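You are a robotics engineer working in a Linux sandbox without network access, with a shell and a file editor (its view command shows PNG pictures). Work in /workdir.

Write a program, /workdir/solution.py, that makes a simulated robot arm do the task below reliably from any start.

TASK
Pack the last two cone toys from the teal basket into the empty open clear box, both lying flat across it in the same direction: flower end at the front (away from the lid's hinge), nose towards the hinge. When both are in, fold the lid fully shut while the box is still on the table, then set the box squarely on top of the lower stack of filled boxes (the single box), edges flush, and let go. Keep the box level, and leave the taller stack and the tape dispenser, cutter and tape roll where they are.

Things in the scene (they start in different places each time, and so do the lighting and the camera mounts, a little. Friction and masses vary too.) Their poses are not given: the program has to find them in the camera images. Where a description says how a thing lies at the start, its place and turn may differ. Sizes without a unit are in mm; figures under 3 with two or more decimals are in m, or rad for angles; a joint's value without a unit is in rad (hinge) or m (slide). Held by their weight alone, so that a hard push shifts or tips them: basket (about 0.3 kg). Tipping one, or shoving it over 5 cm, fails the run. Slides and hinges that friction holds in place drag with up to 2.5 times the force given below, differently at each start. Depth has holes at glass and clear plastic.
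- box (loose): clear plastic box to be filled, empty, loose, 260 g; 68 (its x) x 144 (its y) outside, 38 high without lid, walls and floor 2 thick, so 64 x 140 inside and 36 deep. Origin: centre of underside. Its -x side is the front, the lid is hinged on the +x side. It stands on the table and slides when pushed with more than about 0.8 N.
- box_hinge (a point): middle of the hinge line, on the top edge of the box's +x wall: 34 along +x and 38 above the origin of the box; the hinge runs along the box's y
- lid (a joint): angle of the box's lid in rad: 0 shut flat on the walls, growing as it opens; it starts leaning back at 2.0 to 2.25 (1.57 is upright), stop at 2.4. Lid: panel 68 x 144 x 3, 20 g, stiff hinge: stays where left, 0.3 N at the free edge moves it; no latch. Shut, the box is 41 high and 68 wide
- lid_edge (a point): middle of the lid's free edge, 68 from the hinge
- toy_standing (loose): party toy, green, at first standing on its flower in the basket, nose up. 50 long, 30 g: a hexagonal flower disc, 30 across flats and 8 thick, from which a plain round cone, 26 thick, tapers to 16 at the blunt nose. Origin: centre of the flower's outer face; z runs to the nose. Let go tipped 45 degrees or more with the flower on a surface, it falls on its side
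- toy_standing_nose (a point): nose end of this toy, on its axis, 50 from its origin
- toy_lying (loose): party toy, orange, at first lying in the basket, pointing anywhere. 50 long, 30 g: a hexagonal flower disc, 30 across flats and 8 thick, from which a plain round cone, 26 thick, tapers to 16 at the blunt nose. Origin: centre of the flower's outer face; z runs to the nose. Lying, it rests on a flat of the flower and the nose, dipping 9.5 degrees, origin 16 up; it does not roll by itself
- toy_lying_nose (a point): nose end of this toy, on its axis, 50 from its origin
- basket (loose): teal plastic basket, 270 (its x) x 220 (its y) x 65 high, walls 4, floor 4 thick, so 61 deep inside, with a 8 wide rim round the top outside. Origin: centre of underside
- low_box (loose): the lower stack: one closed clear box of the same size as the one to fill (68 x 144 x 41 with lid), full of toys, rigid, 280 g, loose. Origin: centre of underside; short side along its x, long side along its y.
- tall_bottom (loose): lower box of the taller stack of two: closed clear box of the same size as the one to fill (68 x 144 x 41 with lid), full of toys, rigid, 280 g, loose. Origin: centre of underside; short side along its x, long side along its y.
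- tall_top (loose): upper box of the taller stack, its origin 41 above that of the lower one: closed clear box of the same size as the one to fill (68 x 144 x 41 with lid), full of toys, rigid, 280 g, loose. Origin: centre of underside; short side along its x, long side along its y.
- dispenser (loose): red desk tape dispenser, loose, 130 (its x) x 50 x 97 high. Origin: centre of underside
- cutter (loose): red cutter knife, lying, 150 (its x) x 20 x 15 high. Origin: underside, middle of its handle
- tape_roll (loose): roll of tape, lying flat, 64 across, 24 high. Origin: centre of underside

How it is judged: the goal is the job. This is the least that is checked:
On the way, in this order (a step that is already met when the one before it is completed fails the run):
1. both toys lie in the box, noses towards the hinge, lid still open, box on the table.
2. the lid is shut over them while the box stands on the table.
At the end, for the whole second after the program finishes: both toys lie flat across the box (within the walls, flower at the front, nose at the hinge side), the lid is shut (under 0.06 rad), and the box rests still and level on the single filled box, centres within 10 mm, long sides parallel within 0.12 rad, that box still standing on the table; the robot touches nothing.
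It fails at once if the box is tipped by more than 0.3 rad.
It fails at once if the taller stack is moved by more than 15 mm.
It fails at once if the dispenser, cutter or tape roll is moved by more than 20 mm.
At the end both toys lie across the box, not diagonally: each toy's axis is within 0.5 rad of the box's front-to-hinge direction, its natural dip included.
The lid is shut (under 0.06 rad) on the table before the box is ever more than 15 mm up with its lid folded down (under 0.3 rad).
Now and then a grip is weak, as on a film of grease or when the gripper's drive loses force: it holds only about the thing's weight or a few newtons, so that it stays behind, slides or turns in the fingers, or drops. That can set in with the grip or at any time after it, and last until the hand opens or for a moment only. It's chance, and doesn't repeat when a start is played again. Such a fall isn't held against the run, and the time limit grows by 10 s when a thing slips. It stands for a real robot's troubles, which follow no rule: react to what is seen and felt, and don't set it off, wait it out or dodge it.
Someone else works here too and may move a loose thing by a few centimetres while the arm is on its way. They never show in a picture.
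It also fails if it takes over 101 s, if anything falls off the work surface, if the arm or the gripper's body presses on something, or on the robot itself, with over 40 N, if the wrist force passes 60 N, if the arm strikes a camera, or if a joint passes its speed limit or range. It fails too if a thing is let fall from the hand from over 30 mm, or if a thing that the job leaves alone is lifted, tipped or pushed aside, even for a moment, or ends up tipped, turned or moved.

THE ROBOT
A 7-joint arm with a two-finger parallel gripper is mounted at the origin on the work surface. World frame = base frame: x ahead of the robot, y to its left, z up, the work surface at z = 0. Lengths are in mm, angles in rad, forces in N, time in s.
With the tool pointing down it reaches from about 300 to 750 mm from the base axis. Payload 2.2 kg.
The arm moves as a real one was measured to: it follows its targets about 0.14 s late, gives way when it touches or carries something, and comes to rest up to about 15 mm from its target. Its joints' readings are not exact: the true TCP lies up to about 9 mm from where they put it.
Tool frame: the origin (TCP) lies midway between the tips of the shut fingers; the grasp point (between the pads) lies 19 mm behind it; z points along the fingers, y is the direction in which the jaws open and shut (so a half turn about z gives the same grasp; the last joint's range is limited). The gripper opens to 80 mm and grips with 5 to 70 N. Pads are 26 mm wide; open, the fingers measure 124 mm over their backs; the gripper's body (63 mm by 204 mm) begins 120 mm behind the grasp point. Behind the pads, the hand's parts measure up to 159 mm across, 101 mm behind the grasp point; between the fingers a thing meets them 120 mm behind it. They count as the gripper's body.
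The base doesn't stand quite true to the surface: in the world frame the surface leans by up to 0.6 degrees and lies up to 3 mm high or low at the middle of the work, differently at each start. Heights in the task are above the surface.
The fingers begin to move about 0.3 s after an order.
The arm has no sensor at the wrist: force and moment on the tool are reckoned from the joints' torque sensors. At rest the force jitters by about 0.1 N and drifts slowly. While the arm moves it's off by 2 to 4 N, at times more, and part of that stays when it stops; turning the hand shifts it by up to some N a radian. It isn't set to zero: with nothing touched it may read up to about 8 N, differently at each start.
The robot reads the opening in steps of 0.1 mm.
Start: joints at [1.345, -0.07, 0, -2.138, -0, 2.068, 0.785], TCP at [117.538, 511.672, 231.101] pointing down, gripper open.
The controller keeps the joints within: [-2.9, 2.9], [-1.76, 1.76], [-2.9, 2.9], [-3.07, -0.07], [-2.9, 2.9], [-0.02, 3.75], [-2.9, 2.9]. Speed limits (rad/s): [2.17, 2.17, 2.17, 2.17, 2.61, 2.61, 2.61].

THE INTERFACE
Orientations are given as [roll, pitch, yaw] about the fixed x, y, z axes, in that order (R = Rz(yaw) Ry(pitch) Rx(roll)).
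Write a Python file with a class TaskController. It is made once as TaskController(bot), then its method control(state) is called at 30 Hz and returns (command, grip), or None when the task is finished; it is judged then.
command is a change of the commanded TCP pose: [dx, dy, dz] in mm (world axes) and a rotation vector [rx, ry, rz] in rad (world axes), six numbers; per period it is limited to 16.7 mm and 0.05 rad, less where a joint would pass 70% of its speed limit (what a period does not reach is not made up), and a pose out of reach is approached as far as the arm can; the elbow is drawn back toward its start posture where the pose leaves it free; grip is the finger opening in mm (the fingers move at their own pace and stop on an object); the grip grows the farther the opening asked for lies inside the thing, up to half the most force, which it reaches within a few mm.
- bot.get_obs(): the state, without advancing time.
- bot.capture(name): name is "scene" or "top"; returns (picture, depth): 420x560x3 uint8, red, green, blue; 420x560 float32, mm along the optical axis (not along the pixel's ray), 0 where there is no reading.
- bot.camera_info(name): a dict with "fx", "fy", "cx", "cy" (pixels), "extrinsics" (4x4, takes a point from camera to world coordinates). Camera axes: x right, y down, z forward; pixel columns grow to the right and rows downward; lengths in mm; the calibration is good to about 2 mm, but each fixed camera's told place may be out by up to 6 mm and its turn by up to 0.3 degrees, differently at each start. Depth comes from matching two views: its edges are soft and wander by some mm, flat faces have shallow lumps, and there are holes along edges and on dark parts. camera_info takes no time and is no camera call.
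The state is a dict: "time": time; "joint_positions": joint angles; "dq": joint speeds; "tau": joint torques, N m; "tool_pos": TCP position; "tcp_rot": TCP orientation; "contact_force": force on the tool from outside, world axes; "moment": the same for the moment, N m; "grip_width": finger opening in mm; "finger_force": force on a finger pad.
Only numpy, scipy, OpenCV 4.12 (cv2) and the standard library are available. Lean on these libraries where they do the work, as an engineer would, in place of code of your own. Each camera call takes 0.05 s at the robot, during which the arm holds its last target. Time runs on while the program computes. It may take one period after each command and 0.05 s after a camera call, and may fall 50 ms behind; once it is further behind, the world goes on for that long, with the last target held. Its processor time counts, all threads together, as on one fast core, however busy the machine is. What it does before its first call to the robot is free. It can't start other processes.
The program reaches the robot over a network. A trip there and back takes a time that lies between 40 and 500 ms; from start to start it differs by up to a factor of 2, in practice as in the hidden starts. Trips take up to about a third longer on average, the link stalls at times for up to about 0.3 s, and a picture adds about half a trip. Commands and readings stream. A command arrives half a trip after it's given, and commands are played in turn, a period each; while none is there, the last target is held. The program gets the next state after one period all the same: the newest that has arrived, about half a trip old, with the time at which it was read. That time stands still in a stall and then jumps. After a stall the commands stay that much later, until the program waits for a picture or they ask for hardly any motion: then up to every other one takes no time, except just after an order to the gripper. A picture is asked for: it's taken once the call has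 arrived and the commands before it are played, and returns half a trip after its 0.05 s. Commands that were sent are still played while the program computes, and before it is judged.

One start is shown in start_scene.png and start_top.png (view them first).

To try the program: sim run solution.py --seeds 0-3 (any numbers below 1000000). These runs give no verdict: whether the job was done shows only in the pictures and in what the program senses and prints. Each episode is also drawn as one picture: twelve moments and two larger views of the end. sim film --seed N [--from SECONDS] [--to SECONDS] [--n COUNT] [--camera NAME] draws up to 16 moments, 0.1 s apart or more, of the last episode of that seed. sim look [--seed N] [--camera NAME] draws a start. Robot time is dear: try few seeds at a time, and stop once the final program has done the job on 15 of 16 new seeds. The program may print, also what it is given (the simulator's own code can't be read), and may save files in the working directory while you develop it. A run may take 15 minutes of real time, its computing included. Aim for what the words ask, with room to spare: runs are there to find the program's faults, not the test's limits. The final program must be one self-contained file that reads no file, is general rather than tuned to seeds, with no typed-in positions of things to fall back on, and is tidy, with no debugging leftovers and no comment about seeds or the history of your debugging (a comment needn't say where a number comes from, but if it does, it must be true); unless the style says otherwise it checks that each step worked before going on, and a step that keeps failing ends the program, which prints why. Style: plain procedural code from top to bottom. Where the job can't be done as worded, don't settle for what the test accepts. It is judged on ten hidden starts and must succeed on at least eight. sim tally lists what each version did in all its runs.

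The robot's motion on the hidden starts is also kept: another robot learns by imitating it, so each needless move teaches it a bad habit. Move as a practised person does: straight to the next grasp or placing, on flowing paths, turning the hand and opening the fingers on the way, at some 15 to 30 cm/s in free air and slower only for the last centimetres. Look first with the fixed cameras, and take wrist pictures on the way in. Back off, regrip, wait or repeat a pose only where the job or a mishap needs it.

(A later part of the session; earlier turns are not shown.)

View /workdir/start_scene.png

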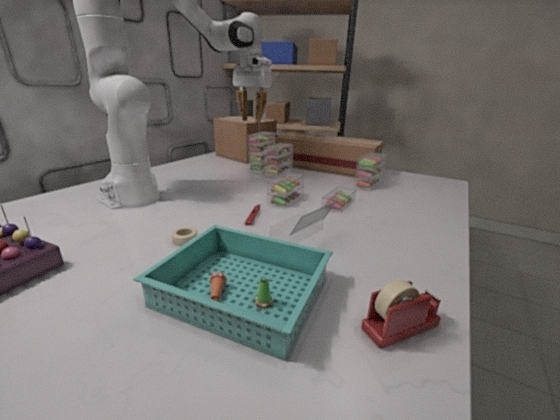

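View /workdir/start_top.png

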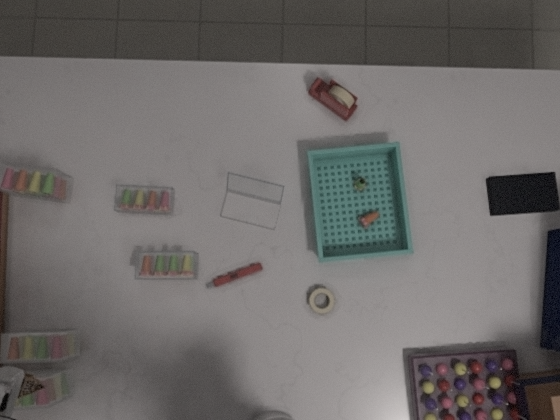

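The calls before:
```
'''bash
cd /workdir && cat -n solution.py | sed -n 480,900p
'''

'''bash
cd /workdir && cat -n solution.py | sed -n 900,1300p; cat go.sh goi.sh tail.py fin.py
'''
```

```text
   480	        if where.sum() < 0.3 * window.sum():
   481	            continue
   482	        red, yellow = view.red[where], view.yellow[where]
   483	        ground = min(np.percentile(red, 35), 0)
   484	        colour = np.maximum((red - ground) / (0.11 - ground), (yellow - np.percentile(yellow, 35)) / 0.10)
   485	        cover = np.zeros(where.shape, np.float32)
   486	        cover[where] = np.clip(1.3 * colour / np.clip(np.percentile(colour, 95), 0.5, 1) - 0.15, 0, 1)
   487	        evidences.append(evidence(view, cover, where, 3.0))
   488	    return evidences
   489	
   490	
   491	def spot_toy(rig, views, toy):
   492	    """The patch of a toy's colour nearest to where it was last: its place on the table, or None."""
   493	    for view in views:
   494	        if toy.name == "orange":
   495	            cone = (view.red > 0.055) & (view.yellow > 0.012) & (view.red < 6 * view.yellow)
   496	        else:
   497	            cone = (view.yellow > 0.05) & (view.red < -0.015) & (view.red > -1.2 * view.yellow)
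   498	        patches = blobs(cone & ~not_toys(rig, view), 18, 900)
   499	        places = [backproject(view.camera, pixels.mean(0), 22)[0, :2] for pixels in patches]
   500	        places = [p for p in places if np.linalg.norm(p - toy.near) < toy.within]
   501	        if places:
   502	            return min(places, key=lambda p: np.linalg.norm(p - toy.near))
   503	    return None
   504	
   505	
   506	def floor_at(rig, xy):
   507	    if np.all(abs(local(rig.box, xy)) < [BOX_X, BOX_Y]):
   508	        return BOX_FLOOR
   509	    return BASKET_FLOOR if cv2.pointPolygonTest(rig.basket, tuple(map(float, xy)), False) > 0 else 0
   510	
   511	
   512	def is_hidden(rig, views, toy):
   513	    """True if no camera could see half of a toy where it is thought to be."""
   514	    solid = toy_solid(toy.pose, toy.standing, toy.floor)
   515	    for view in views:
   516	        outline = silhouette(view, solid)
   517	        for _, pixels, _, _ in toy_evidence(rig, [view], toy, toy.pose):
   518	            if outline[indices(pixels)].sum() > 0.5 * outline.sum():
   519	                return False
   520	    return True
   521	
   522	
   523	def stray_pink(views, evidences, flower):
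   524	    """The amount of pink that lies away from a green toy's flower: it tells the toy's two ends apart."""
   525	    stray = 0.0
   526	    for view in views:
   527	        for camera, pixels, _, _ in evidences:
   528	            if camera is view.camera:
   529	                pink = np.clip(view.red[indices(pixels)] / 0.03 - 0.3, 0, 1)
   530	                stray += pink @ ~grown(silhouette(view, [flower]), 1)[indices(pixels)]
   531	    return stray
   532	
   533	
   534	def look_at_toy(rig, views, toy, tolerance=0.4):
   535	    """Update a toy's pose from the pictures.  False if they do not show it well enough."""
   536	    place = spot_toy(rig, views, toy)
   537	    if place is None:
   538	        return False
   539	    if toy.pose is not None and np.linalg.norm(toy.pose[:2] - place) < 22:
   540	        place = toy.pose[:2]
   541	    evidences, floor = toy_evidence(rig, views, toy, place), floor_at(rig, place)
   542	    if not evidences:
   543	        return False
   544	
   545	    def fitted(start, standing, hold=0.05):
   546	        pose, cost = fit(lambda p: toy_solid(p, standing, floor, toy.flower), start, [1, 1, 0.05], evidences, hold)
   547	        if toy.name == "green":
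   548	            cost += stray_pink(views, evidences, toy_solid(pose, standing, floor)[0])
   549	        return pose, cost, standing
   550	
   551	    starts = sorted((np.r_[place, yaw] for yaw in np.arange(8) * np.pi / 4),
   552	                    key=lambda start: cost_of(toy_solid(start, False, floor, toy.flower), evidences))
   553	    fits = [fitted(start, False) for start in (starts[0], starts[1], starts[0] + [0, 0, np.pi])]
   554	    pose, cost, standing = min(fits + [fitted(np.r_[place, 0], True)], key=lambda f: f[1])
   555	    if toy.pose is not None:
   556	        as_before = fitted(np.r_[place, toy.pose[2]], toy.standing, hold=0.7)
   557	        if as_before[1] < 1.4 * cost + 5:
   558	            pose, cost, standing = as_before
   559	            if toy.checked and np.all(abs(pose - toy.pose) < [5, 5, 0.2]):
   560	                tolerance = max(tolerance, 0.9)
   561	                if is_hidden(rig, views[:1], toy):
   562	                    pose = toy.pose                            # the earlier look from above was more exact
   563	    if cost > tolerance * sum(cover.sum() for _, _, cover, _ in evidences):
   564	        return False
   565	    toy.pose, toy.standing, toy.floor, toy.near, toy.within = pose, standing, floor, pose[:2], 80
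   566	    toy.checked = True
   567	    return True
   568	
   569	
   570	def is_packed(rig, toy):
   571	    if toy.pose is None or toy.standing:
   572	        return False
   573	    x, y = local(rig.box, toy.pose)
   574	    return abs(x) < 11 and abs(y) < BOX_Y - 10 and abs(wrap(toy.pose[2] - rig.box[2])) < 0.38
   575	
   576	
   577	# ---------------------------------------------------------------- seeing the hand
   578	
   579	def look_at_cap(rig, top):
   580	    """Correct the arm's error with the dark round cap that sits on the wrist's axis."""
   581	    q = top.joints
   582	    tcp, axes, _, directions = kinematics(q)
   583	    centre = tcp - CAP_BEHIND * axes[:, 2] + CAP_OFF_AXIS * (directions[5] + np.cross(directions[5], axes[:, 2]))
   584	    sight = sight_axes(top.camera, centre)
   585	    if sight[2] @ axes[:, 2] < 0.75:
   586	        return
   587	    rim = circle(CAP_RADIUS, 0, 24) @ axes.T + centre
   588	    offset = arm_error(rig, centre)
   589	    for reach in (7, 3):
   590	        band = edge_band(top, [rim + offset], reach)
   591	        if band.sum() < 200 * reach:
   592	            return
   593	        dark, bright = np.percentile(top.light[band], [15, 70])
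   594	        cover = np.clip(2 * (0.6 * dark + 0.4 * bright - top.light) / (bright - dark) + 0.5, 0, 1)
   595	        shift, cost = fit(lambda s: [rim + offset + s @ sight[:2]], [0, 0], [1, 1], [evidence(top, cover, band, 2.0)])
   596	        offset = offset + shift @ sight[:2]
   597	    if cost < 0.12 * band.sum():
   598	        update_error(rig, q, centre, sight[:2], offset, 0.8)
   599	
   600	
   601	def look_at_fingers(rig, scene, held):
   602	    """Correct the arm's error with the fingers' outline against the first picture of the scene."""
   603	    q = scene.joints
   604	    tcp, axes, _, _ = kinematics(q)
   605	    fingers = finger_solid(tcp, axes, scene.opening)
   606	    sight, offset, empty = sight_axes(scene.camera, tcp), arm_error(rig, tcp), rig.empty_scene
   607	    core = ~grown(~silhouette(scene, [piece + offset for piece in fingers]), 2) & (scene.warm > 0.03)
   608	    if core.sum() < 60:
   609	        return
   610	    light, warm = np.median(scene.light[core]) - empty.light, np.median(scene.warm[core]) - empty.warm
   611	    contrast = 0.09 * light ** 2 + warm ** 2
   612	    cover = (0.09 * light * (scene.light - empty.light) + warm * (scene.warm - empty.warm)) / (contrast + 1e-6)
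   613	    cover = np.clip(1.5 * cover - 0.25, 0, 1)
   614	    lower_part = silhouette(scene, [cuboid((-30, 30), (-90, 90), (-70, 20)) @ axes.T + tcp + offset])
   615	    body = silhouette(scene, [cuboid((-36, 36), (-104, 104), (-200, -125)) @ axes.T + tcp + offset])
   616	    usable = lower_part & ~body & (contrast > 0.01) & (empty.warm < 0.05) & ~grown(silhouette(scene, held), 3)
   617	    for reach in (6, 3):
   618	        band = edge_band(scene, [piece + offset for piece in fingers], reach) & usable
   619	        if band.sum() < 70 * reach:
   620	            return
   621	        shift, cost = fit(lambda s: [piece + offset + s @ sight[:2] for piece in fingers], [0, 0], [1, 1],
   622	                          [evidence(scene, cover, band, 2.5)], hold=0.3)
   623	        offset = offset + shift @ sight[:2]
   624	    if cost < 0.08 * band.sum():
   625	        update_error(rig, q, tcp - 25 * axes[:, 2], sight[:2], offset, 1.5)
   626	
   627	
   628	def take_pictures(rig):
   629	    return [(*rig.bot.capture(name), rig.bot.get_obs()) for name in ("top", "scene")]
   630	
   631	
   632	def catch_up(rig):
   633	    """Bring the model of the controller back in step with the resting arm."""
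   634	    state = rig.state
   635	    rig.wanted = rig.wanted[-1:] * len(rig.wanted)
   636	    rig.joints = follow(rig, state["joint_positions"], *rig.wanted[-1], periods=0)
   637	    axes = Rotation.from_euler("xyz", state["tcp_rot"]).as_matrix()
   638	    gap = np.r_[rig.pose[:3] - state["tool_pos"], rotation_between(axes, hand_axes(rig.pose))]
   639	    if np.linalg.norm(gap[:3]) > 15 or np.linalg.norm(gap[3:]) > 0.08:
   640	        note(rig, "the arm fell short of its pose")
   641	        rig.sent, rig.drift = (state["tool_pos"].copy(), axes), np.zeros(6)
   642	        for _ in range(5):
   643	            rig.joints = follow(rig, rig.joints, rig.pose[:3], hand_axes(rig.pose), periods=0)
   644	        yield from dwell(rig, 0.8, correct=False)
   645	
   646	
   647	def look(rig, held=()):
   648	    """Take both pictures with the arm at rest and correct the arm's error from them."""
   649	    yield from dwell(rig, 0.1)
   650	    shots = take_pictures(rig)
   651	    views = [make_view(camera, *shot) for camera, shot in zip(rig.cameras, shots)]
   652	    rig.state = shots[-1][2]
   653	    rig.covariance[:3, :3] += 0.6 ** 2 * np.eye(3)
   654	    look_at_cap(rig, views[0])
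   655	    look_at_fingers(rig, views[1], held)
   656	    yield from catch_up(rig)
   657	    return views
   658	
   659	
   660	# ---------------------------------------------------------------- the first look
   661	
   662	def basket_rim(top):
   663	    teal = (top.red < -0.06) & (top.yellow < 0.05)
   664	    return backproject(top.camera, np.argwhere(teal & (top.height > 30) & (top.height < 80))[::3, ::-1], BASKET_TOP)
   665	
   666	
   667	def align_scene_camera(rig, scene):
   668	    """Shift and turn the scene camera on the table until it agrees with the top camera."""
   669	    camera = scene.camera
   670	    boxes = box_solid(rig.box) + stack_solids([s for s in rig.stacks + [rig.low] if s[3] < 2.5 * BOX_TOP])
   671	    toys = [piece for toy in rig.toys for piece in toy_solid(toy.pose, toy.standing, toy.floor, toy.flower)]
   672	    background = stack_solids([s for s in rig.stacks if s[3] >= 2.5 * BOX_TOP])
   673	    pivot = np.r_[rig.box[:2], 0]
   674	    for reach in (6, 3):
   675	        evidences = hole_evidence([scene], boxes, background, reach)
   676	        for toy in rig.toys:
   677	            evidences += toy_evidence(rig, [scene], toy, toy.pose)
   678	        shift = fit(lambda p: [placed(p, piece - pivot) + pivot for piece in boxes + toys],
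   679	                    [0, 0, 0], [1, 1, 0.003], evidences, hold=0.3)[0]
   680	        back = turn_z(-shift[2])
   681	        camera.axes = back @ camera.axes
   682	        camera.place = back @ (camera.place - pivot - [shift[0], shift[1], 0]) + pivot
   683	
   684	
   685	def survey(rig):
   686	    """Find the surface and everything on it while the arm is still out of the way."""
   687	    shots = take_pictures(rig)
   688	    trip = (shots[1][2]["time"] - shots[0][2]["time"] - 0.05) / 1.5
   689	    rig.wanted *= int(np.clip(round(trip * RATE + 2.2), 3, 20))
   690	    rig.cameras = [level_camera(rig.bot.camera_info(name), *shot[:2]) for name, shot in zip(("top", "scene"), shots)]
   691	    top, scene = (make_view(camera, *shot) for camera, shot in zip(rig.cameras, shots))
   692	    rig.empty_scene = scene
   693	    rig.error[3:6] = top.camera.lean
   694	
   695	    stacks, whole = find_stacks(top)
   696	    if not any(whole):
   697	        raise Failure("no filled box is to be seen")
   698	    rig.box, rig.floor = find_open_box(top, scene, stacks), 0
   699	    rig.low = stacks.pop(int(np.argmin([s[3] if w else np.inf for s, w in zip(stacks, whole)])))
   700	    if rig.low[3] > 1.5 * BOX_TOP:
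   701	        raise Failure("no single filled box is to be seen")
   702	    for stack in stacks + [rig.low]:
   703	        stack[3] = BOX_TOP * max(1, round(stack[3] / BOX_TOP))
   704	    rig.stacks = stacks
   705	    look_at_low_box(rig, [top], box_solid(rig.box))
   706	
   707	    rig.rim = basket_rim(top)
   708	    if len(rig.rim) < 100:
   709	        raise Failure("the basket is not to be seen")
   710	    rig.basket = cv2.convexHull(rig.rim[:, :2].astype(np.float32))
   711	    raised = np.argwhere((top.height > 70) & (top.height < 200))[::5]
   712	    rig.clutter = backproject(top.camera, raised[:, ::-1], top.height[tuple(raised.T)][:, None])
   713	    rig.toys = [SimpleNamespace(name=name, flower=flower, pose=None, near=rig.rim[:, :2].mean(0), within=170)
   714	                for name, flower in (("orange", TOY_FLOWER), ("green", FAINT_FLOWER))]
   715	    for toy in rig.toys:
   716	        if not look_at_toy(rig, [top], toy):
   717	            raise Failure(f"the {toy.name} toy is not to be seen in the basket")
   718	    align_scene_camera(rig, scene)
   719	    basket = [np.c_[np.repeat(rig.basket[:, 0], 2, axis=0), np.tile([0, BASKET_TOP], len(rig.basket))]]
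   720	    for view in (top, scene):
   721	        view.camera.coloured = (np.maximum(view.red, view.yellow) > 0.03) & ~silhouette(view, basket)
   722	
   723	
   724	# ---------------------------------------------------------------- moving
   725	
   726	def take_up_drift(rig):
   727	    """Estimate the gap between where the arm was sent a delay ago and where it is now.
   728	
   729	    Along a fast path that gap mostly reflects the uncertain delay, so there it is taken up slowly.
   730	    """
   731	    (old_place, old_axes), (next_place, next_axes) = rig.wanted[:2]
   732	    axes = Rotation.from_euler("xyz", rig.state["tcp_rot"]).as_matrix()
   733	    gap = np.r_[old_place - rig.state["tool_pos"], rotation_between(axes, old_axes)] - rig.drift
   734	    pace = np.r_[next_place - old_place, rotation_between(old_axes, next_axes)]
   735	    for part, slow in ((slice(0, 3), 1.0), (slice(3, 6), 0.004)):
   736	        gap[part] -= pace[part] * (pace[part] @ gap[part]) / (pace[part] @ pace[part] + slow ** 2)
   737	    limit = np.repeat([30, 0.08], 3)
   738	    rig.drift = np.clip(rig.drift + 0.1 * np.clip(gap, -limit / 6, limit / 6), -limit, limit)
   739	
   740	
   741	def step(rig, pose, correct=True):
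   742	    """One period towards a pose of the readings' frame, leading the arm by what holds it back."""
   743	    if correct and rig.state["time"] > rig.last_time:
   744	        take_up_drift(rig)
   745	    rig.last_time, rig.pose = rig.state["time"], pose
   746	    place, axes = pose[:3] + rig.drift[:3], cv2.Rodrigues(rig.drift[3:])[0] @ hand_axes(pose)
   747	    rig.wanted = rig.wanted[1:] + [(place, axes)]
   748	
   749	    q = follow(rig, rig.joints, place, axes)
   750	    speed = rig.speed + 0.7 * ((q - rig.joints) * RATE - rig.speed)
   751	    acceleration = (speed - rig.speed) * RATE
   752	    rig.joints, rig.speed = q, speed
   753	    tcp, _, origins, directions = kinematics(q)
   754	    tip = jacobian_at(tcp, origins, directions)
   755	    flange = jacobian_at(tcp - FLANGE_BEHIND * axes[:, 2], origins, directions)
   756	    torque = (JOINT_DAMPER * speed + flange.T @ (FLANGE_DAMPER * (flange @ speed)) + rig.sag * tip[2]
   757	              + FLANGE_MASS * flange[:3].T @ flange[:3] @ acceleration + JOINT_INERTIA * acceleration
   758	              + 0.85 * JOINT_FRICTION * np.tanh(speed / 0.02))
   759	    lead = np.linalg.solve(np.diag(JOINT_SPRING) + flange.T * FLANGE_SPRING @ flange, torque)
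   760	    target_place, target_axes, _, _ = kinematics(q + lead)
   761	
   762	    # The controller drops what exceeds its limits, so the command is kept within them.
   763	    command = np.r_[target_place - rig.sent[0], rotation_between(rig.sent[1], target_axes)]
   764	    turns = np.linalg.lstsq(tip, command / [1000, 1000, 1000, 1, 1, 1], rcond=None)[0]
   765	    command /= max(1, np.linalg.norm(command[:3]) / 16, np.linalg.norm(command[3:]) / 0.048,
   766	                   np.max(abs(turns) * RATE / JOINT_SPEED) / 0.58)
   767	    rig.sent = rig.sent[0] + command[:3], cv2.Rodrigues(command[3:])[0] @ rig.sent[1]
   768	    yield command
   769	
   770	
   771	def dwell(rig, seconds, correct=True):
   772	    for _ in range(round(seconds * RATE)):
   773	        yield from step(rig, rig.pose, correct)
   774	
   775	
   776	def spaced(corners):
   777	    """Poses at most 20 mm and 0.1 rad apart along straight legs, and the leg each ends on."""
   778	    poses, legs = [corners[0]], []
   779	    for leg, (start, end) in enumerate(zip(corners, corners[1:])):
   780	        count = 1 + int(max(np.linalg.norm((end - start)[:3]) / 20, np.linalg.norm((end - start)[3:]) / 0.1))
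   781	        poses += list(np.linspace(start, end, count + 1)[1:])
   782	        legs += [leg] * count
   783	    return np.array(poses), np.array(legs)
   784	
   785	
   786	def move(rig, *legs, until=None):
   787	    """Flow through (pose, speed) legs of the table frame.  True if `until` ended the move early."""
   788	    corners = [rig.pose] + [np.r_[pose[:3] - arm_error(rig, np.array(pose[:3])), pose[3:]] for pose, _ in legs]
   789	    poses, leg = spaced(corners)
   790	    change = np.diff(poses, axis=0)
   791	    spans = np.max([np.linalg.norm(change[:, :3], axis=1) / np.array([speed for _, speed in legs])[leg],
   792	                    np.linalg.norm(change[:, 3:], axis=1) / TURN_RATE,
   793	                    joint_time(joint_path(rig, poses, 2))], axis=0)
   794	    times = np.r_[0, np.cumsum(spans + 1e-6)]
   795	    ticks = np.arange(-SMOOTHING + 1, times[-1] * RATE + SMOOTHING) / RATE
   796	    path = np.array([np.interp(ticks, times, column) for column in poses.T]).T
   797	    window = np.hanning(2 * SMOOTHING + 3)
   798	    for pose in convolve1d(path, window / window.sum(), axis=0, mode="nearest"):
   799	        if until and until():
   800	            return True
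   801	        yield from step(rig, pose)
   802	    return False
   803	
   804	
   805	def here(rig, z=None):
   806	    """The pose the hand has been sent to, in the table frame, or the one above it at height z."""
   807	    pose = rig.pose + np.r_[arm_error(rig, rig.pose[:3]), 0, 0]
   808	    return pose if z is None else at_height(pose, z)
   809	
   810	
   811	def at_height(pose, z):
   812	    return np.r_[pose[:2], z, pose[3:]]
   813	
   814	
   815	def travel(rig, goal, opening=None, until=None):
   816	    """Up, across above everything, and down to a pose; the fingers are set once they are clear."""
   817	    start = here(rig)
   818	    top = max(TRAVEL_Z, goal[2] + 10)
   819	    rise, descent = at_height(start, max(TRAVEL_Z - 15, start[2])), at_height(goal, top - 10)
   820	    middle = at_height((rise + descent) / 2, max(TRAVEL_Z + 10, (rise[2] + descent[2]) / 2))
   821	    middle[:2] *= max(1, 360 / np.linalg.norm(middle[:2]))
   822	
   823	    def watch():
   824	        if opening is not None and rig.pose[2] > HOVER_Z:
   825	            rig.grip = opening
   826	        return until is not None and until()
   827	
   828	    return (yield from move(rig, (rise, 200), (middle, FAST), (descent, FAST), (goal, MEDIUM), until=watch))
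   829	
   830	
   831	def touch_test(rig, newtons):
   832	    """A test that is true once the hand is pushed up by this much more than it was just before."""
   833	    history = []
   834	
   835	    def touched():
   836	        history.append(rig.state["contact_force"][2])
   837	        return len(history) > 12 and np.mean(history[-3:]) - np.median(history[6:-3]) > newtons
   838	
   839	    return touched
   840	
   841	
   842	def stay(rig):
   843	    """Give up the rest of a descent: aim for the height the hand has reached."""
   844	    rise = max(0, rig.state["tool_pos"][2] - rig.pose[2])
   845	    for _ in range(3):
   846	        yield from step(rig, rig.pose + [0, 0, rise / 3, 0, 0], correct=False)
   847	    rig.wanted = rig.wanted[-1:] * len(rig.wanted)
   848	
   849	
   850	def lower(rig, goal, newtons=6):
   851	    """Line up with a pose and go straight down to it, slower for the last part.
   852	
   853	    False if the hand met something well above the pose.
   854	    """
   855	    start = here(rig)
   856	    lined_up = at_height(goal, max(goal[2], start[2] - 8))
   857	    near = at_height(goal, min(goal[2] + 20, lined_up[2]))
   858	    speed = np.clip(5 * np.linalg.norm((goal - start)[:2]), 80, MEDIUM)
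   859	    if (yield from move(rig, (lined_up, speed), (near, 110), (goal, SLOW), until=touch_test(rig, newtons))):
   860	        short = true_tcp(rig)[2] - goal[2]
   861	        note(rig, f"met something {short:.1f} mm early")
   862	        yield from stay(rig)
   863	        return short < 9
   864	    return True
   865	
   866	
   867	def set_fingers(rig, opening):
   868	    """Order an opening and wait until the fingers have moved and stopped.  Gives their width."""
   869	    rig.grip, widths = opening, [rig.state["grip_width"]]
   870	    for _ in range(2 * RATE):
   871	        moved = abs(widths[-1] - widths[0]) > 1
   872	        yield from step(rig, rig.pose, correct=opening < widths[0] and not moved)
   873	        if rig.state["time"] > rig.last_time:
   874	            widths.append(rig.state["grip_width"])
   875	        if len(widths) > 4 and (abs(widths[-1] - opening) < 2 or moved and np.ptp(widths[-3:]) < 0.4):
   876	            break
   877	    return widths[-1]
   878	
   879	
   880	def within_reach(xy, yaw):
   881	    """The nearest yaw that the last joint allows at a place."""
   882	    return np.clip(yaw, *np.add(YAW_RANGE, np.arctan2(xy[1], xy[0])))
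   883	
   884	
   885	def best_yaw(rig, xy, yaw, next_xy=None, next_yaw=None):
   886	    """Of a yaw and its half turns, the one that needs least turning and suits the last joint.
   887	
   888	    `next_yaw` gives the yaw that a choice leads to at `next_xy`.
   889	    """
   890	    def cost(y):
   891	        total = abs(y - rig.pose[3]) + 60 * abs(within_reach(xy, y) - y)
   892	        if next_yaw:
   893	            total += 1.5 * abs(next_yaw(y) - y) + 60 * abs(within_reach(next_xy, next_yaw(y)) - next_yaw(y))
   894	        return total
   895	
   896	    return within_reach(xy, min(yaw + np.pi * np.arange(-3, 4), key=cost))
   897	
   898	
   899	def clear_view(rig):
   900	    """Draw the arm back, so that the top camera sees the basket and the boxes, and look."""
```

```text
   900	    """Draw the arm back, so that the top camera sees the basket and the boxes, and look."""
   901	    back = np.array([330.0, -40.0])
   902	    yield from travel(rig, np.r_[back, 200, best_yaw(rig, back, 0), 0], max(rig.grip, TOY_OPENING))
   903	    return (yield from look(rig))
   904	
   905	
   906	# ---------------------------------------------------------------- packing the toys
   907	
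   908	def stack_points(rig):
   909	    return np.vstack([placed(s, cuboid(np.linspace(-BOX_X, BOX_X, 5), np.linspace(-BOX_Y, BOX_Y, 11), (s[3],)))
   910	                      for s in rig.stacks + [rig.low]])
   911	
   912	
   913	def obstacles(rig):
   914	    """Points on the basket's rim, the box's walls and lid, the stacks and the other tall things."""
   915	    along = np.linspace(-BOX_Y, BOX_Y, 11)
   916	    edge_x, edge_z = BOX_X - LID_WIDTH * np.cos(rig.box[3]), WALL_TOP + LID_WIDTH * np.sin(rig.box[3])
   917	    box = np.r_[cuboid((-BOX_X, BOX_X), along, (WALL_TOP,)), cuboid((edge_x,), along, (edge_z,)),
   918	                cuboid((-17, 0, 17), (-BOX_Y, BOX_Y), (WALL_TOP,))]
   919	    camera = rig.cameras[1].place + np.vstack([circle(120, z) for z in range(-400, 100, 50)])
   920	    return np.vstack([rig.rim, rig.clutter, placed(rig.box, box), stack_points(rig), camera])
   921	
   922	
   923	def clearance(pose, points, opening=TOY_OPENING):
   924	    """Least distance from the fingers, the gripper's body and the wrist to some points."""
   925	    x, y, z = ((points - pose[:3]) @ hand_axes(pose)).T
   926	    x, y, behind = abs(x), abs(y), -z
   927	    finger_y = opening / 2 + np.interp(behind, *zip(*FINGER_PROFILE))
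   928	    parts = [(x - 13, y - finger_y, abs(behind - 70) - 70), (x - 32, y - 102, abs(behind - 185) - 46),
   929	             (np.hypot(x, y) - 65, abs(behind - 310) - 80)]
   930	    return min(np.max(part, axis=0).min() for part in parts)
   931	
   932	
   933	def standing_grasp(toy, yaw):
   934	    pose = np.r_[toy.pose[:2], toy.floor + STANDING_GRIP_Z, yaw, PICK_TILT]
   935	    pose[:3] += TIP_OVERLAP * hand_axes(pose)[:, 2]
   936	    return pose
   937	
   938	
   939	def choose_side(rig, toy):
   940	    """The yaw from which to take a standing toy: room for the tilted hand, little joint motion."""
   941	    points = obstacles(rig)
   942	    points = points[np.linalg.norm(points[:, :2] - toy.pose[:2], axis=1) < 420]
   943	    costs = {}
   944	    for yaw in rig.box[2] + np.arange(-1.8, 1.81, 0.3):
   945	        grasp = standing_grasp(toy, yaw)
   946	        joints = joint_path(rig, np.r_[np.linspace(rig.pose, grasp, 12), [grasp] * 7], 10)
   947	        margin = np.minimum(joints - JOINT_MIN, JOINT_MAX - joints).min()
   948	        stretch = max(0, joints[-1, 3] + 1.0) + max(0, joints[:, 5].max() - 3.0)     # a straight elbow or wrist
   949	        miss = np.linalg.norm(kinematics(joints[-1])[0] - grasp[:3])
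   950	        costs[yaw] = (joint_time(joints).sum() + 0.5 * max(0, 8 - clearance(grasp, points))
   951	                      + 20 * max(0, 0.25 - margin) + 5 * stretch + 0.2 * miss)
   952	    return min(costs, key=costs.get)
   953	
   954	
   955	def plan_grasp(rig, toy, yaw=None):
   956	    """The hand's pose on a toy and its yaw and tilt in the box, keeping near a yaw already taken."""
   957	    if toy.standing:
   958	        return standing_grasp(toy, choose_side(rig, toy) if yaw is None else yaw), 0.0, PLACE_TILT
   959	
   960	    def half_turn(hand_yaw):
   961	        return 0.0 if np.cos(hand_yaw - toy.pose[2]) > 0 else np.pi
   962	
   963	    yaw = best_yaw(rig, toy.pose, toy.pose[2], rig.box, lambda y: rig.box[2] + half_turn(y))
   964	    return np.r_[placed(toy.pose, [2, 0, toy.floor + 6]), yaw, 0], half_turn(yaw), 0.0
   965	
   966	
   967	def find_again(rig):
   968	    """After a mishap: look with the arm out of the way, and find the box and both toys."""
   969	    views = yield from clear_view(rig)
   970	    find_box_again(rig, views)
   971	    look_at_low_box(rig, views, box_solid(rig.box))
   972	    rig.rim = basket_rim(views[0])
   973	    rig.basket = cv2.convexHull(rig.rim[:, :2].astype(np.float32))
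   974	    for toy in rig.toys:
   975	        toy.pose, toy.within = None, 400
   976	    for toy in 2 * rig.toys:                                   # twice, as each may be in the other's way
   977	        look_at_toy(rig, views, toy, tolerance=0.9)
   978	    for toy in rig.toys:
   979	        if toy.pose is None:
   980	            raise Failure(f"the {toy.name} toy is not to be seen any more")
   981	
   982	
   983	def recover_toy(rig, toy):
   984	    """A toy is not in the fingers: see whether it stayed behind, else look for it."""
   985	    note(rig, f"the {toy.name} toy is not in the fingers")
   986	    before = toy.pose
   987	    if np.linalg.norm(true_tcp(rig)[:2] - before[:2]) < 60:
   988	        yield from move(rig, (here(rig, TRAVEL_Z), MEDIUM))
   989	        views = yield from look(rig)
   990	        if (look_at_toy(rig, views, toy) and np.linalg.norm(toy.pose[:2] - before[:2]) < 12
   991	                and abs(wrap(toy.pose[2] - before[2])) < 0.4):
   992	            return
   993	    toy.near = (true_tcp(rig)[:2] + before[:2]) / 2
   994	    yield from find_again(rig)
   995	
   996	
   997	def pick_toy(rig, toy):
   998	    """Take a toy.  Gives how it is held, or None if it has to be tried again."""
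   999	    grasp, _, _ = plan_grasp(rig, toy)
  1000	    was_standing, points = toy.standing, obstacles(rig)
  1001	    opening = next((o for o in (TOY_OPENING, 40) if toy.standing or clearance(grasp, points, o) > 0), 34)
  1002	    yield from travel(rig, at_height(grasp, HOVER_Z), opening)
  1003	    views = yield from look(rig)
  1004	    if not (look_at_toy(rig, views, toy) or is_hidden(rig, views, toy)) or toy.standing != was_standing:
  1005	        note(rig, f"the {toy.name} toy is not as it was")
  1006	        yield from find_again(rig)
  1007	        return None
  1008	    look_at_box(rig, views)
  1009	    for other in rig.toys:
  1010	        if other is not toy and other.floor == BOX_FLOOR and not is_hidden(rig, views, other):
  1011	            other.checked = look_at_toy(rig, views, other)
  1012	    grasp, half_turn, tilt = plan_grasp(rig, toy, grasp[3])
  1013	    if not (yield from lower(rig, grasp)):
  1014	        yield from find_again(rig)
  1015	        return None
  1016	    width = yield from set_fingers(rig, 5)
  1017	    if not EMPTY_WIDTH < width < 37:
  1018	        yield from set_fingers(rig, max(opening, width + 6))
  1019	        yield from recover_toy(rig, toy)
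  1020	        return None
  1021	    note(rig, f"{toy.name} toy gripped, fingers {width:.1f} mm apart")
  1022	    axes, tcp = hand_axes(grasp), true_tcp(rig)
  1023	    solid = [(piece - tcp) @ axes for piece in toy_solid(toy.pose, toy.standing, toy.floor)]
  1024	    return SimpleNamespace(solid=solid, half_turn=half_turn, tilt=tilt,
  1025	                           width=STANDING_WIDTH if toy.standing else LYING_WIDTH)
  1026	
  1027	
  1028	def held_solid(rig, hold):
  1029	    """The held toy in the tool frame.  The width its taper gives tells how far it has shifted along the pads."""
  1030	    extra = rig.state["grip_width"] - hold.width
  1031	    axis = hold.solid[1].mean(0) - hold.solid[0].mean(0)
  1032	    shift = 2 * max(extra, -5) if extra < 2.5 else 0
  1033	    return [piece + shift * axis / np.linalg.norm(axis) for piece in hold.solid]
  1034	
  1035	
  1036	def slot_pose(rig, toy, hold):
  1037	    """The hand's pose that has the held toy just over the floor of its place in the box."""
  1038	    slot = -SLOT_Y
  1039	    for other in rig.toys:
  1040	        if other is not toy and other.floor == BOX_FLOOR:
  1041	            y = local(rig.box, other.pose)[1]
  1042	            slot = max(y + 2 * SLOT_Y, SLOT_Y) if y < 0 else min(y - 2 * SLOT_Y, -SLOT_Y)
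  1043	            slot = np.clip(slot, -36, 36)
  1044	    points = np.vstack(held_solid(rig, hold)) @ hand_axes([0, 0, 0, hold.half_turn, hold.tilt]).T
  1045	    x = -(points[:, 0].min() + points[:, 0].max()) / 2 - (1.5 if hold.tilt else 0)
  1046	    z = max(2.5 - points[:, 2].min(), 3 + PAD_HALF * abs(np.sin(hold.tilt)))
  1047	    return np.r_[placed(rig.box, [x, slot, z]), within_reach(rig.box, rig.box[2] + hold.half_turn), hold.tilt], slot
  1048	
  1049	
  1050	def place_toy(rig, toy, hold):
  1051	    """Carry the held toy to the box and lay it down there."""
  1052	    def dropped():
  1053	        return rig.state["grip_width"] < EMPTY_WIDTH
  1054	
  1055	    goal, slot = slot_pose(rig, toy, hold)
  1056	    yield from travel(rig, at_height(goal, HOVER_Z), until=dropped)
  1057	    for newtons in (5, 10):
  1058	        if dropped():
  1059	            break
  1060	        tcp, axes = true_tcp(rig), hand_axes(rig.pose)
  1061	        views = yield from look(rig, [piece @ axes.T + tcp for piece in held_solid(rig, hold)])
  1062	        look_at_box(rig, views)
  1063	        goal, slot = slot_pose(rig, toy, hold)
  1064	        if (yield from lower(rig, goal, newtons)) or newtons == 10:
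  1065	            break
  1066	        yield from move(rig, (here(rig, HOVER_Z - 10), MEDIUM))
  1067	    if dropped():
  1068	        yield from recover_toy(rig, toy)
  1069	        return
  1070	    yield from set_fingers(rig, max(RELEASE_OPENING, rig.state["grip_width"] + 12))
  1071	    note(rig, f"{toy.name} toy laid in the box")
  1072	    toy.pose = np.r_[placed(rig.box, [0, slot, 0])[:2], rig.box[2]]
  1073	    toy.standing, toy.floor, toy.near, toy.checked = False, BOX_FLOOR, toy.pose[:2], False
  1074	
  1075	
  1076	def pack_toys(rig):
  1077	    """Put both toys in the box.  Ends behind the lid, having seen them both lie as they should."""
  1078	    for _ in range(TRIES):
  1079	        waiting = [toy for toy in rig.toys if not is_packed(rig, toy)]
  1080	        if waiting:
  1081	            toy = min(waiting, key=lambda t: (t.floor != BOX_FLOOR, t.standing))
  1082	            hold = yield from pick_toy(rig, toy)
  1083	            if hold:
  1084	                yield from place_toy(rig, toy, hold)
  1085	        if all(is_packed(rig, toy) for toy in rig.toys):
  1086	            yield from travel(rig, at_height(lid_sweep(rig)[0], ABOVE_LID))
  1087	            views = yield from look(rig)
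  1088	            look_at_box(rig, views)
  1089	            for toy in rig.toys:
  1090	                if waiting and not is_hidden(rig, views, toy):
  1091	                    toy.checked = look_at_toy(rig, views, toy)
  1092	            if all(toy.checked and is_packed(rig, toy) for toy in rig.toys):
  1093	                return
  1094	            note(rig, "the toys may not lie as they should")
  1095	            yield from find_again(rig)
  1096	    raise Failure("the toys could not be laid in the box")
  1097	
  1098	
  1099	# ---------------------------------------------------------------- shutting and stacking the box
  1100	
  1101	def lid_sweep(rig):
  1102	    """Hand poses that fold the lid over with the side of the fingers.
  1103	
  1104	    The fingers push at the free edge, where the lid yields before the box slides.  Past upright
  1105	    they creep towards the hinge, so that their drag holds the box down.
  1106	    """
  1107	    corners = []
  1108	    for angle in np.linspace(rig.box[3] + 0.16, 0.1, 12):
  1109	        outer = np.array([BOX_X + 3 * np.sin(angle), 0, WALL_TOP + 3 * np.cos(angle)])
  1110	        along = np.array([-np.cos(angle), 0, np.sin(angle)])
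  1111	        if angle > np.pi / 2:
  1112	            corners.append(outer + LID_WIDTH * along - [0, 0, np.interp(angle, [np.pi / 2, 1.8], [12, 9])])
  1113	        else:
  1114	            corners.append(outer + along * np.interp(angle, [0, np.pi / 2], [48, LID_WIDTH - 12]))
  1115	    yaw, stacks = best_yaw(rig, rig.box, rig.box[2]), stack_points(rig)
  1116	    sweeps = [[np.r_[placed(rig.box, corner + [PAD_HALF, y, rig.floor]), yaw, 0] for corner in corners]
  1117	              for y in (0, -20, 20, -40, 40)]
  1118	    return max(sweeps, key=lambda sweep: min(10, *(clearance(pose, stacks) for pose in sweep[:3])))
  1119	
  1120	
  1121	def box_grasp(rig):
  1122	    turn = wrap(rig.low[2] - rig.box[2], np.pi)
  1123	    yaw = best_yaw(rig, rig.box, rig.box[2] + np.pi / 2, rig.low, lambda y: y + turn)
  1124	    return np.r_[rig.box[:2], rig.floor + 9, yaw, 0]
  1125	
  1126	
  1127	def fold_lid(rig):
  1128	    """Fold the lid over and press it down.  Ends above the box with the hand open, ready to take it."""
  1129	    sweep, top = lid_sweep(rig), rig.floor + BOX_TOP
  1130	    if np.linalg.norm(here(rig)[:2] - sweep[0][:2]) > 25 or abs(rig.pose[3] - sweep[0][3]) > 0.3:
  1131	        yield from travel(rig, at_height(sweep[0], rig.floor + ABOVE_LID), RELEASE_OPENING)
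  1132	    legs = [(at_height(sweep[0], here(rig)[2] - 5), MEDIUM), *zip(sweep, np.linspace(MEDIUM, SLOW, len(sweep))),
  1133	            (at_height(sweep[-1], top - 5), 30)]
  1134	    if (yield from move(rig, *legs, until=touch_test(rig, 6))):
  1135	        yield from stay(rig)
  1136	    else:
  1137	        yield from dwell(rig, 0.1, correct=False)
  1138	    rig.box[3], rig.grip = 0.0, 80
  1139	    hover = at_height(box_grasp(rig), top + 20)
  1140	    yield from move(rig, (here(rig, max(here(rig)[2], top) + 22), MEDIUM), (at_height(hover, top + 32), FAST),
  1141	                    (hover, MEDIUM))
  1142	
  1143	
  1144	def carrying_height(rig, start, end):
  1145	    """How high the box's underside must be to pass over the low box and any stack on the way."""
  1146	    height = BOX_TOP + 24
  1147	    for pose in np.linspace(start, end, 15):
  1148	        swept = ((pose[0], pose[1]), (2 * BOX_Y + 24, 2 * BOX_X + 36), np.degrees(pose[3]))
  1149	        for stack in rig.stacks:
  1150	            outline = ((stack[0], stack[1]), (2 * BOX_X, 2 * BOX_Y), np.degrees(stack[2]))
  1151	            if cv2.rotatedRectangleIntersection(swept, outline)[0] != cv2.INTERSECT_NONE:
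  1152	                height = max(height, stack[3] + 30)
  1153	    return height
  1154	
  1155	
  1156	def carry_box(rig):
  1157	    """Lift the gripped box and set it on the low box.  False if it slips out on the way."""
  1158	    depth, twist = true_tcp(rig)[2] - rig.floor, rig.box[2] - rig.pose[3]
  1159	
  1160	    def dropped():
  1161	        """As long as the box is in the fingers, this also keeps its pose up to date."""
  1162	        if rig.state["grip_width"] < 2 * BOX_X - 6:
  1163	            return True
  1164	        rig.box = np.r_[true_tcp(rig)[:2], wrap(rig.state["tcp_rot"][2] + twist), 0]
  1165	        return False
  1166	
  1167	    def over_low_box(height):
  1168	        yaw = rig.pose[3] + wrap(rig.low[2] - rig.pose[3] - np.pi / 2, np.pi)
  1169	        return np.r_[rig.low[:2], BOX_TOP + depth + height, yaw, 0]
  1170	
  1171	    start, hover = here(rig), over_low_box(20)
  1172	    z = carrying_height(rig, start, hover) + depth
  1173	    if (yield from move(rig, (at_height(start, z), 120), (at_height(start, z + 8), 80),
  1174	                        (at_height(hover, z + 4), 200), (hover, 70), until=dropped)):
  1175	        return False
  1176	    views = yield from look(rig, box_solid(rig.box, true_tcp(rig)[2] - depth))
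  1177	    if dropped():
  1178	        return False
  1179	
  1180	    expected = np.r_[rig.box[:3], true_tcp(rig)[2] - depth]
  1181	    held, seen = track_clear(views, lambda p: box_solid([*p[:3], 0], p[3]), expected, [1, 1, 0.015, 0.5],
  1182	                             filled_boxes(rig))
  1183	    held = held if seen else expected
  1184	    look_at_low_box(rig, views, box_solid([*held[:3], 0], held[3]))
  1185	    slid = expected[3] - held[3]
  1186	    goal = over_low_box(-3 + (slid if slid > 4 else 0))
  1187	    goal[:2] += expected[:2] - held[:2]
  1188	    yield from lower(rig, goal)
  1189	    return not dropped()
  1190	
  1191	
  1192	def stack_box(rig):
  1193	    """Take the shut box by its long sides, set it on the low box and rise clear of it."""
  1194	    grasp = box_grasp(rig)
  1195	    if np.linalg.norm(here(rig)[:2] - grasp[:2]) > 45 or abs(rig.pose[3] - grasp[3]) > 0.4:
  1196	        yield from travel(rig, at_height(grasp, rig.floor + BOX_TOP + 20), 80)
  1197	        yield from look_at_boxes(rig)
  1198	        grasp = box_grasp(rig)
  1199	    if (yield from lower(rig, grasp)):
  1200	        yield from set_fingers(rig, 50)
  1201	        rig.sag = HAND_SAG + BOX_SAG
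  1202	        if not (yield from carry_box(rig)):
  1203	            note(rig, "the box slipped out of the fingers")
  1204	        rig.floor = BOX_TOP if np.all(abs(local(rig.low, rig.box)) < [BOX_X, BOX_Y]) else 0
  1205	        rig.sag = HAND_SAG
  1206	        yield from set_fingers(rig, 80)
  1207	    yield from move(rig, (here(rig, max(here(rig)[2], 2 * BOX_TOP + 22)), MEDIUM))
  1208	
  1209	
  1210	def look_at_boxes(rig):
  1211	    """See how the box and the low box stand; if that cannot be seen from here, draw back."""
  1212	    views = yield from look(rig)
  1213	    if not look_at_box(rig, views):
  1214	        note(rig, "the box is not as expected")
  1215	        views = yield from clear_view(rig)
  1216	        find_box_again(rig, views)
  1217	    look_at_low_box(rig, views, box_solid(rig.box, rig.floor))
  1218	
  1219	
  1220	def shut_and_stack(rig):
  1221	    """Shut the lid, then stack the box; look after each step and repeat whichever has not held."""
  1222	    for _ in range(TRIES):
  1223	        if rig.box[3] > LID_SHUT:
  1224	            yield from fold_lid(rig)
  1225	        else:
  1226	            yield from stack_box(rig)
  1227	        yield from look_at_boxes(rig)
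  1228	        off, skew = np.linalg.norm(local(rig.low, rig.box)), wrap(rig.box[2] - rig.low[2], np.pi)
  1229	        where = f"on the stack, {off:.1f} mm off centre and {skew:.3f} rad askew" if rig.floor else "on the table"
  1230	        note(rig, f"box {where}, lid at {rig.box[3]:.3f} rad")
  1231	        if rig.floor and rig.box[3] <= LID_SHUT and off < 6 and abs(skew) < 0.07:
  1232	            return
  1233	    raise Failure("the box could not be shut and set squarely on the stack")
  1234	
  1235	
  1236	# ---------------------------------------------------------------- the job
  1237	
  1238	def run(rig):
  1239	    state = rig.state
  1240	    rig.home = state["joint_positions"].copy()
  1241	    rig.pose = np.r_[state["tool_pos"], state["tcp_rot"][2], 0]
  1242	    rig.sent = state["tool_pos"].copy(), Rotation.from_euler("xyz", state["tcp_rot"]).as_matrix()
  1243	    rig.wanted, rig.joints, rig.speed = [rig.sent], rig.home, np.zeros(7)
  1244	    rig.drift, rig.sag, rig.last_time = np.zeros(6), HAND_SAG, state["time"]
  1245	    rig.error = np.zeros(13)
  1246	    rig.covariance = np.diag(np.r_[5, 5, 3, [0.003] * 3, [0.003] * 7] ** 2)
  1247	    try:
  1248	        survey(rig)
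  1249	        yield from pack_toys(rig)
  1250	        yield from shut_and_stack(rig)
  1251	        note(rig, "done")
  1252	    except Failure as reason:
  1253	        note(rig, f"giving up: {reason}")
  1254	
  1255	
  1256	class TaskController:
  1257	    def __init__(self, bot):
  1258	        self.rig = SimpleNamespace(bot=bot, grip=80.0)
  1259	        self.job = run(self.rig)
  1260	
  1261	    def control(self, state):
  1262	        self.rig.state = state
  1263	        command = next(self.job, None)
  1264	        return None if command is None else (command, self.rig.grip)
python3 -c "import solution" || exit 1; cat solution.py tail.py > dev.py; sim run dev.py --seeds $1 | tee last.txt
python3 - <<'P'
import re,os
s=None
for l in open('last.txt'):
    m=re.match(r'seed (\d+):',l)
    if m:s=m[1]
    m=re.search(r'LOG (\S+)',l)
    if m: os.replace('logs/%s.pkl'%m[1],'logs/s%s.pkl'%s)
P
python3 -c "import solution" || exit 1; (cat solution.py tail.py; echo "MODES=$2"; cat inj.py) > dev_inject.py; sim run dev_inject.py --seeds $1 > last.txt; grep -v " obs \|drawn" last.txt
sed -n '2,$p' go.sh | bash

import pickle, os, copy, traceback
_TC=TaskController
_L=dict(log=[],looks=[],notes=[],upd=[])
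_tp=take_pictures
def take_pictures(rig):
    s=_tp(rig)
    _L['looks'].append(([(p,d.astype('f2') if 0 else d,st) for p,d,st in s],copy.deepcopy({k:v for k,v in vars(rig).items() if k in('error','covariance','box','low','stacks','toys','pose','floor')})))
    return s
_ue=update_error
def update_error(rig,q,point,directions,offset,sigma):
    e=error_rows(q,point)@rig.error
    _L['upd'].append((rig.state['time'],q,point,directions,offset,sigma))
    print('        obs',sigma,(directions@(offset-e)).round(1),end=' ')
    _ue(rig,q,point,directions,offset,sigma)
    print('-> err',arm_error(rig,rig.state['tool_pos']).round(1))
class TaskController(_TC):
    def __init__(s,bot):
        super().__init__(bot);s.job=s.all(s.job)
    def all(s,job):
        r=s.rig
        try:
            for c in job:
                _L['log'].append((r.state,r.pose.copy(),r.drift.copy(),r.grip,c,r.error.copy(),r.sent));yield c
        except Exception: traceback.print_exc(file=__import__('sys').stdout)
        if r.state['grip_width']>75:
            yield from move(r,(here(r,150),200),(np.r_[330,-40,200,r.pose[3],0],280))
        take_pictures(r)
        _L['rig']={k:v for k,v in vars(r).items() if k not in('bot',)}
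        _L['info']={n:r.bot.camera_info(n) for n in('top','scene')}
        name='%d_%d'%tuple(_L['info']['top']['extrinsics'][:2,3]*10)
        import gzip;f=gzip.open('/workdir/logs/%s.pkl'%name,'wb',1);_L['looks']=[([(p,(d*16).astype('u2'),st) for p,d,st in s],r) for s,r in _L['looks'][:24]];pickle.dump(_L,f);f.close();print('LOG',name)
from rep import *
ims=[]
for seed in sys.argv[1:]:
    L=loadlog(seed);rig=NSp(**L['rig']);s=L['looks'][-1][0];views=[S.make_view(c,*x) for c,x in zip(rig.cameras,s)]
    sol=lambda p:[S.stack_solid(p[:3],41)[0],S.stack_solid(p[3:],41)[0]+[0,0,41]]
    p=np.r_[rig.low[:3],rig.box[:3]]
    p,c=S.fit(sol,p,[1,1,.015]*2,S.hole_evidence(views,sol(p),S.stack_solids(rig.stacks),4))
    print(seed,'off',S.local(p[:3],p[3:5]),'skew %.3f'%S.wrap(p[5]-p[2],np.pi),'own',S.local(rig.low,rig.box),'low moved',p[:2]-L['looks'][1][1]['low'][:2],round(c))
    im=np.vstack([crop(x[0][...,::-1],S.project(c,np.r_[p[:2],45]),h,150/h)[30:-30] for c,x,h in zip(rig.cameras,s,(42,30))]);im=np.clip(im*1.3,0,255).astype('u1');cv2.putText(im,seed,(5,22),0,.8,(0,0,255),2);ims.append(im)
while len(ims)%6: ims.append(ims[0]*0)
cv2.imwrite('v3.png',np.vstack([np.hstack(ims[i:i+6]) for i in range(0,len(ims),6)]))
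```

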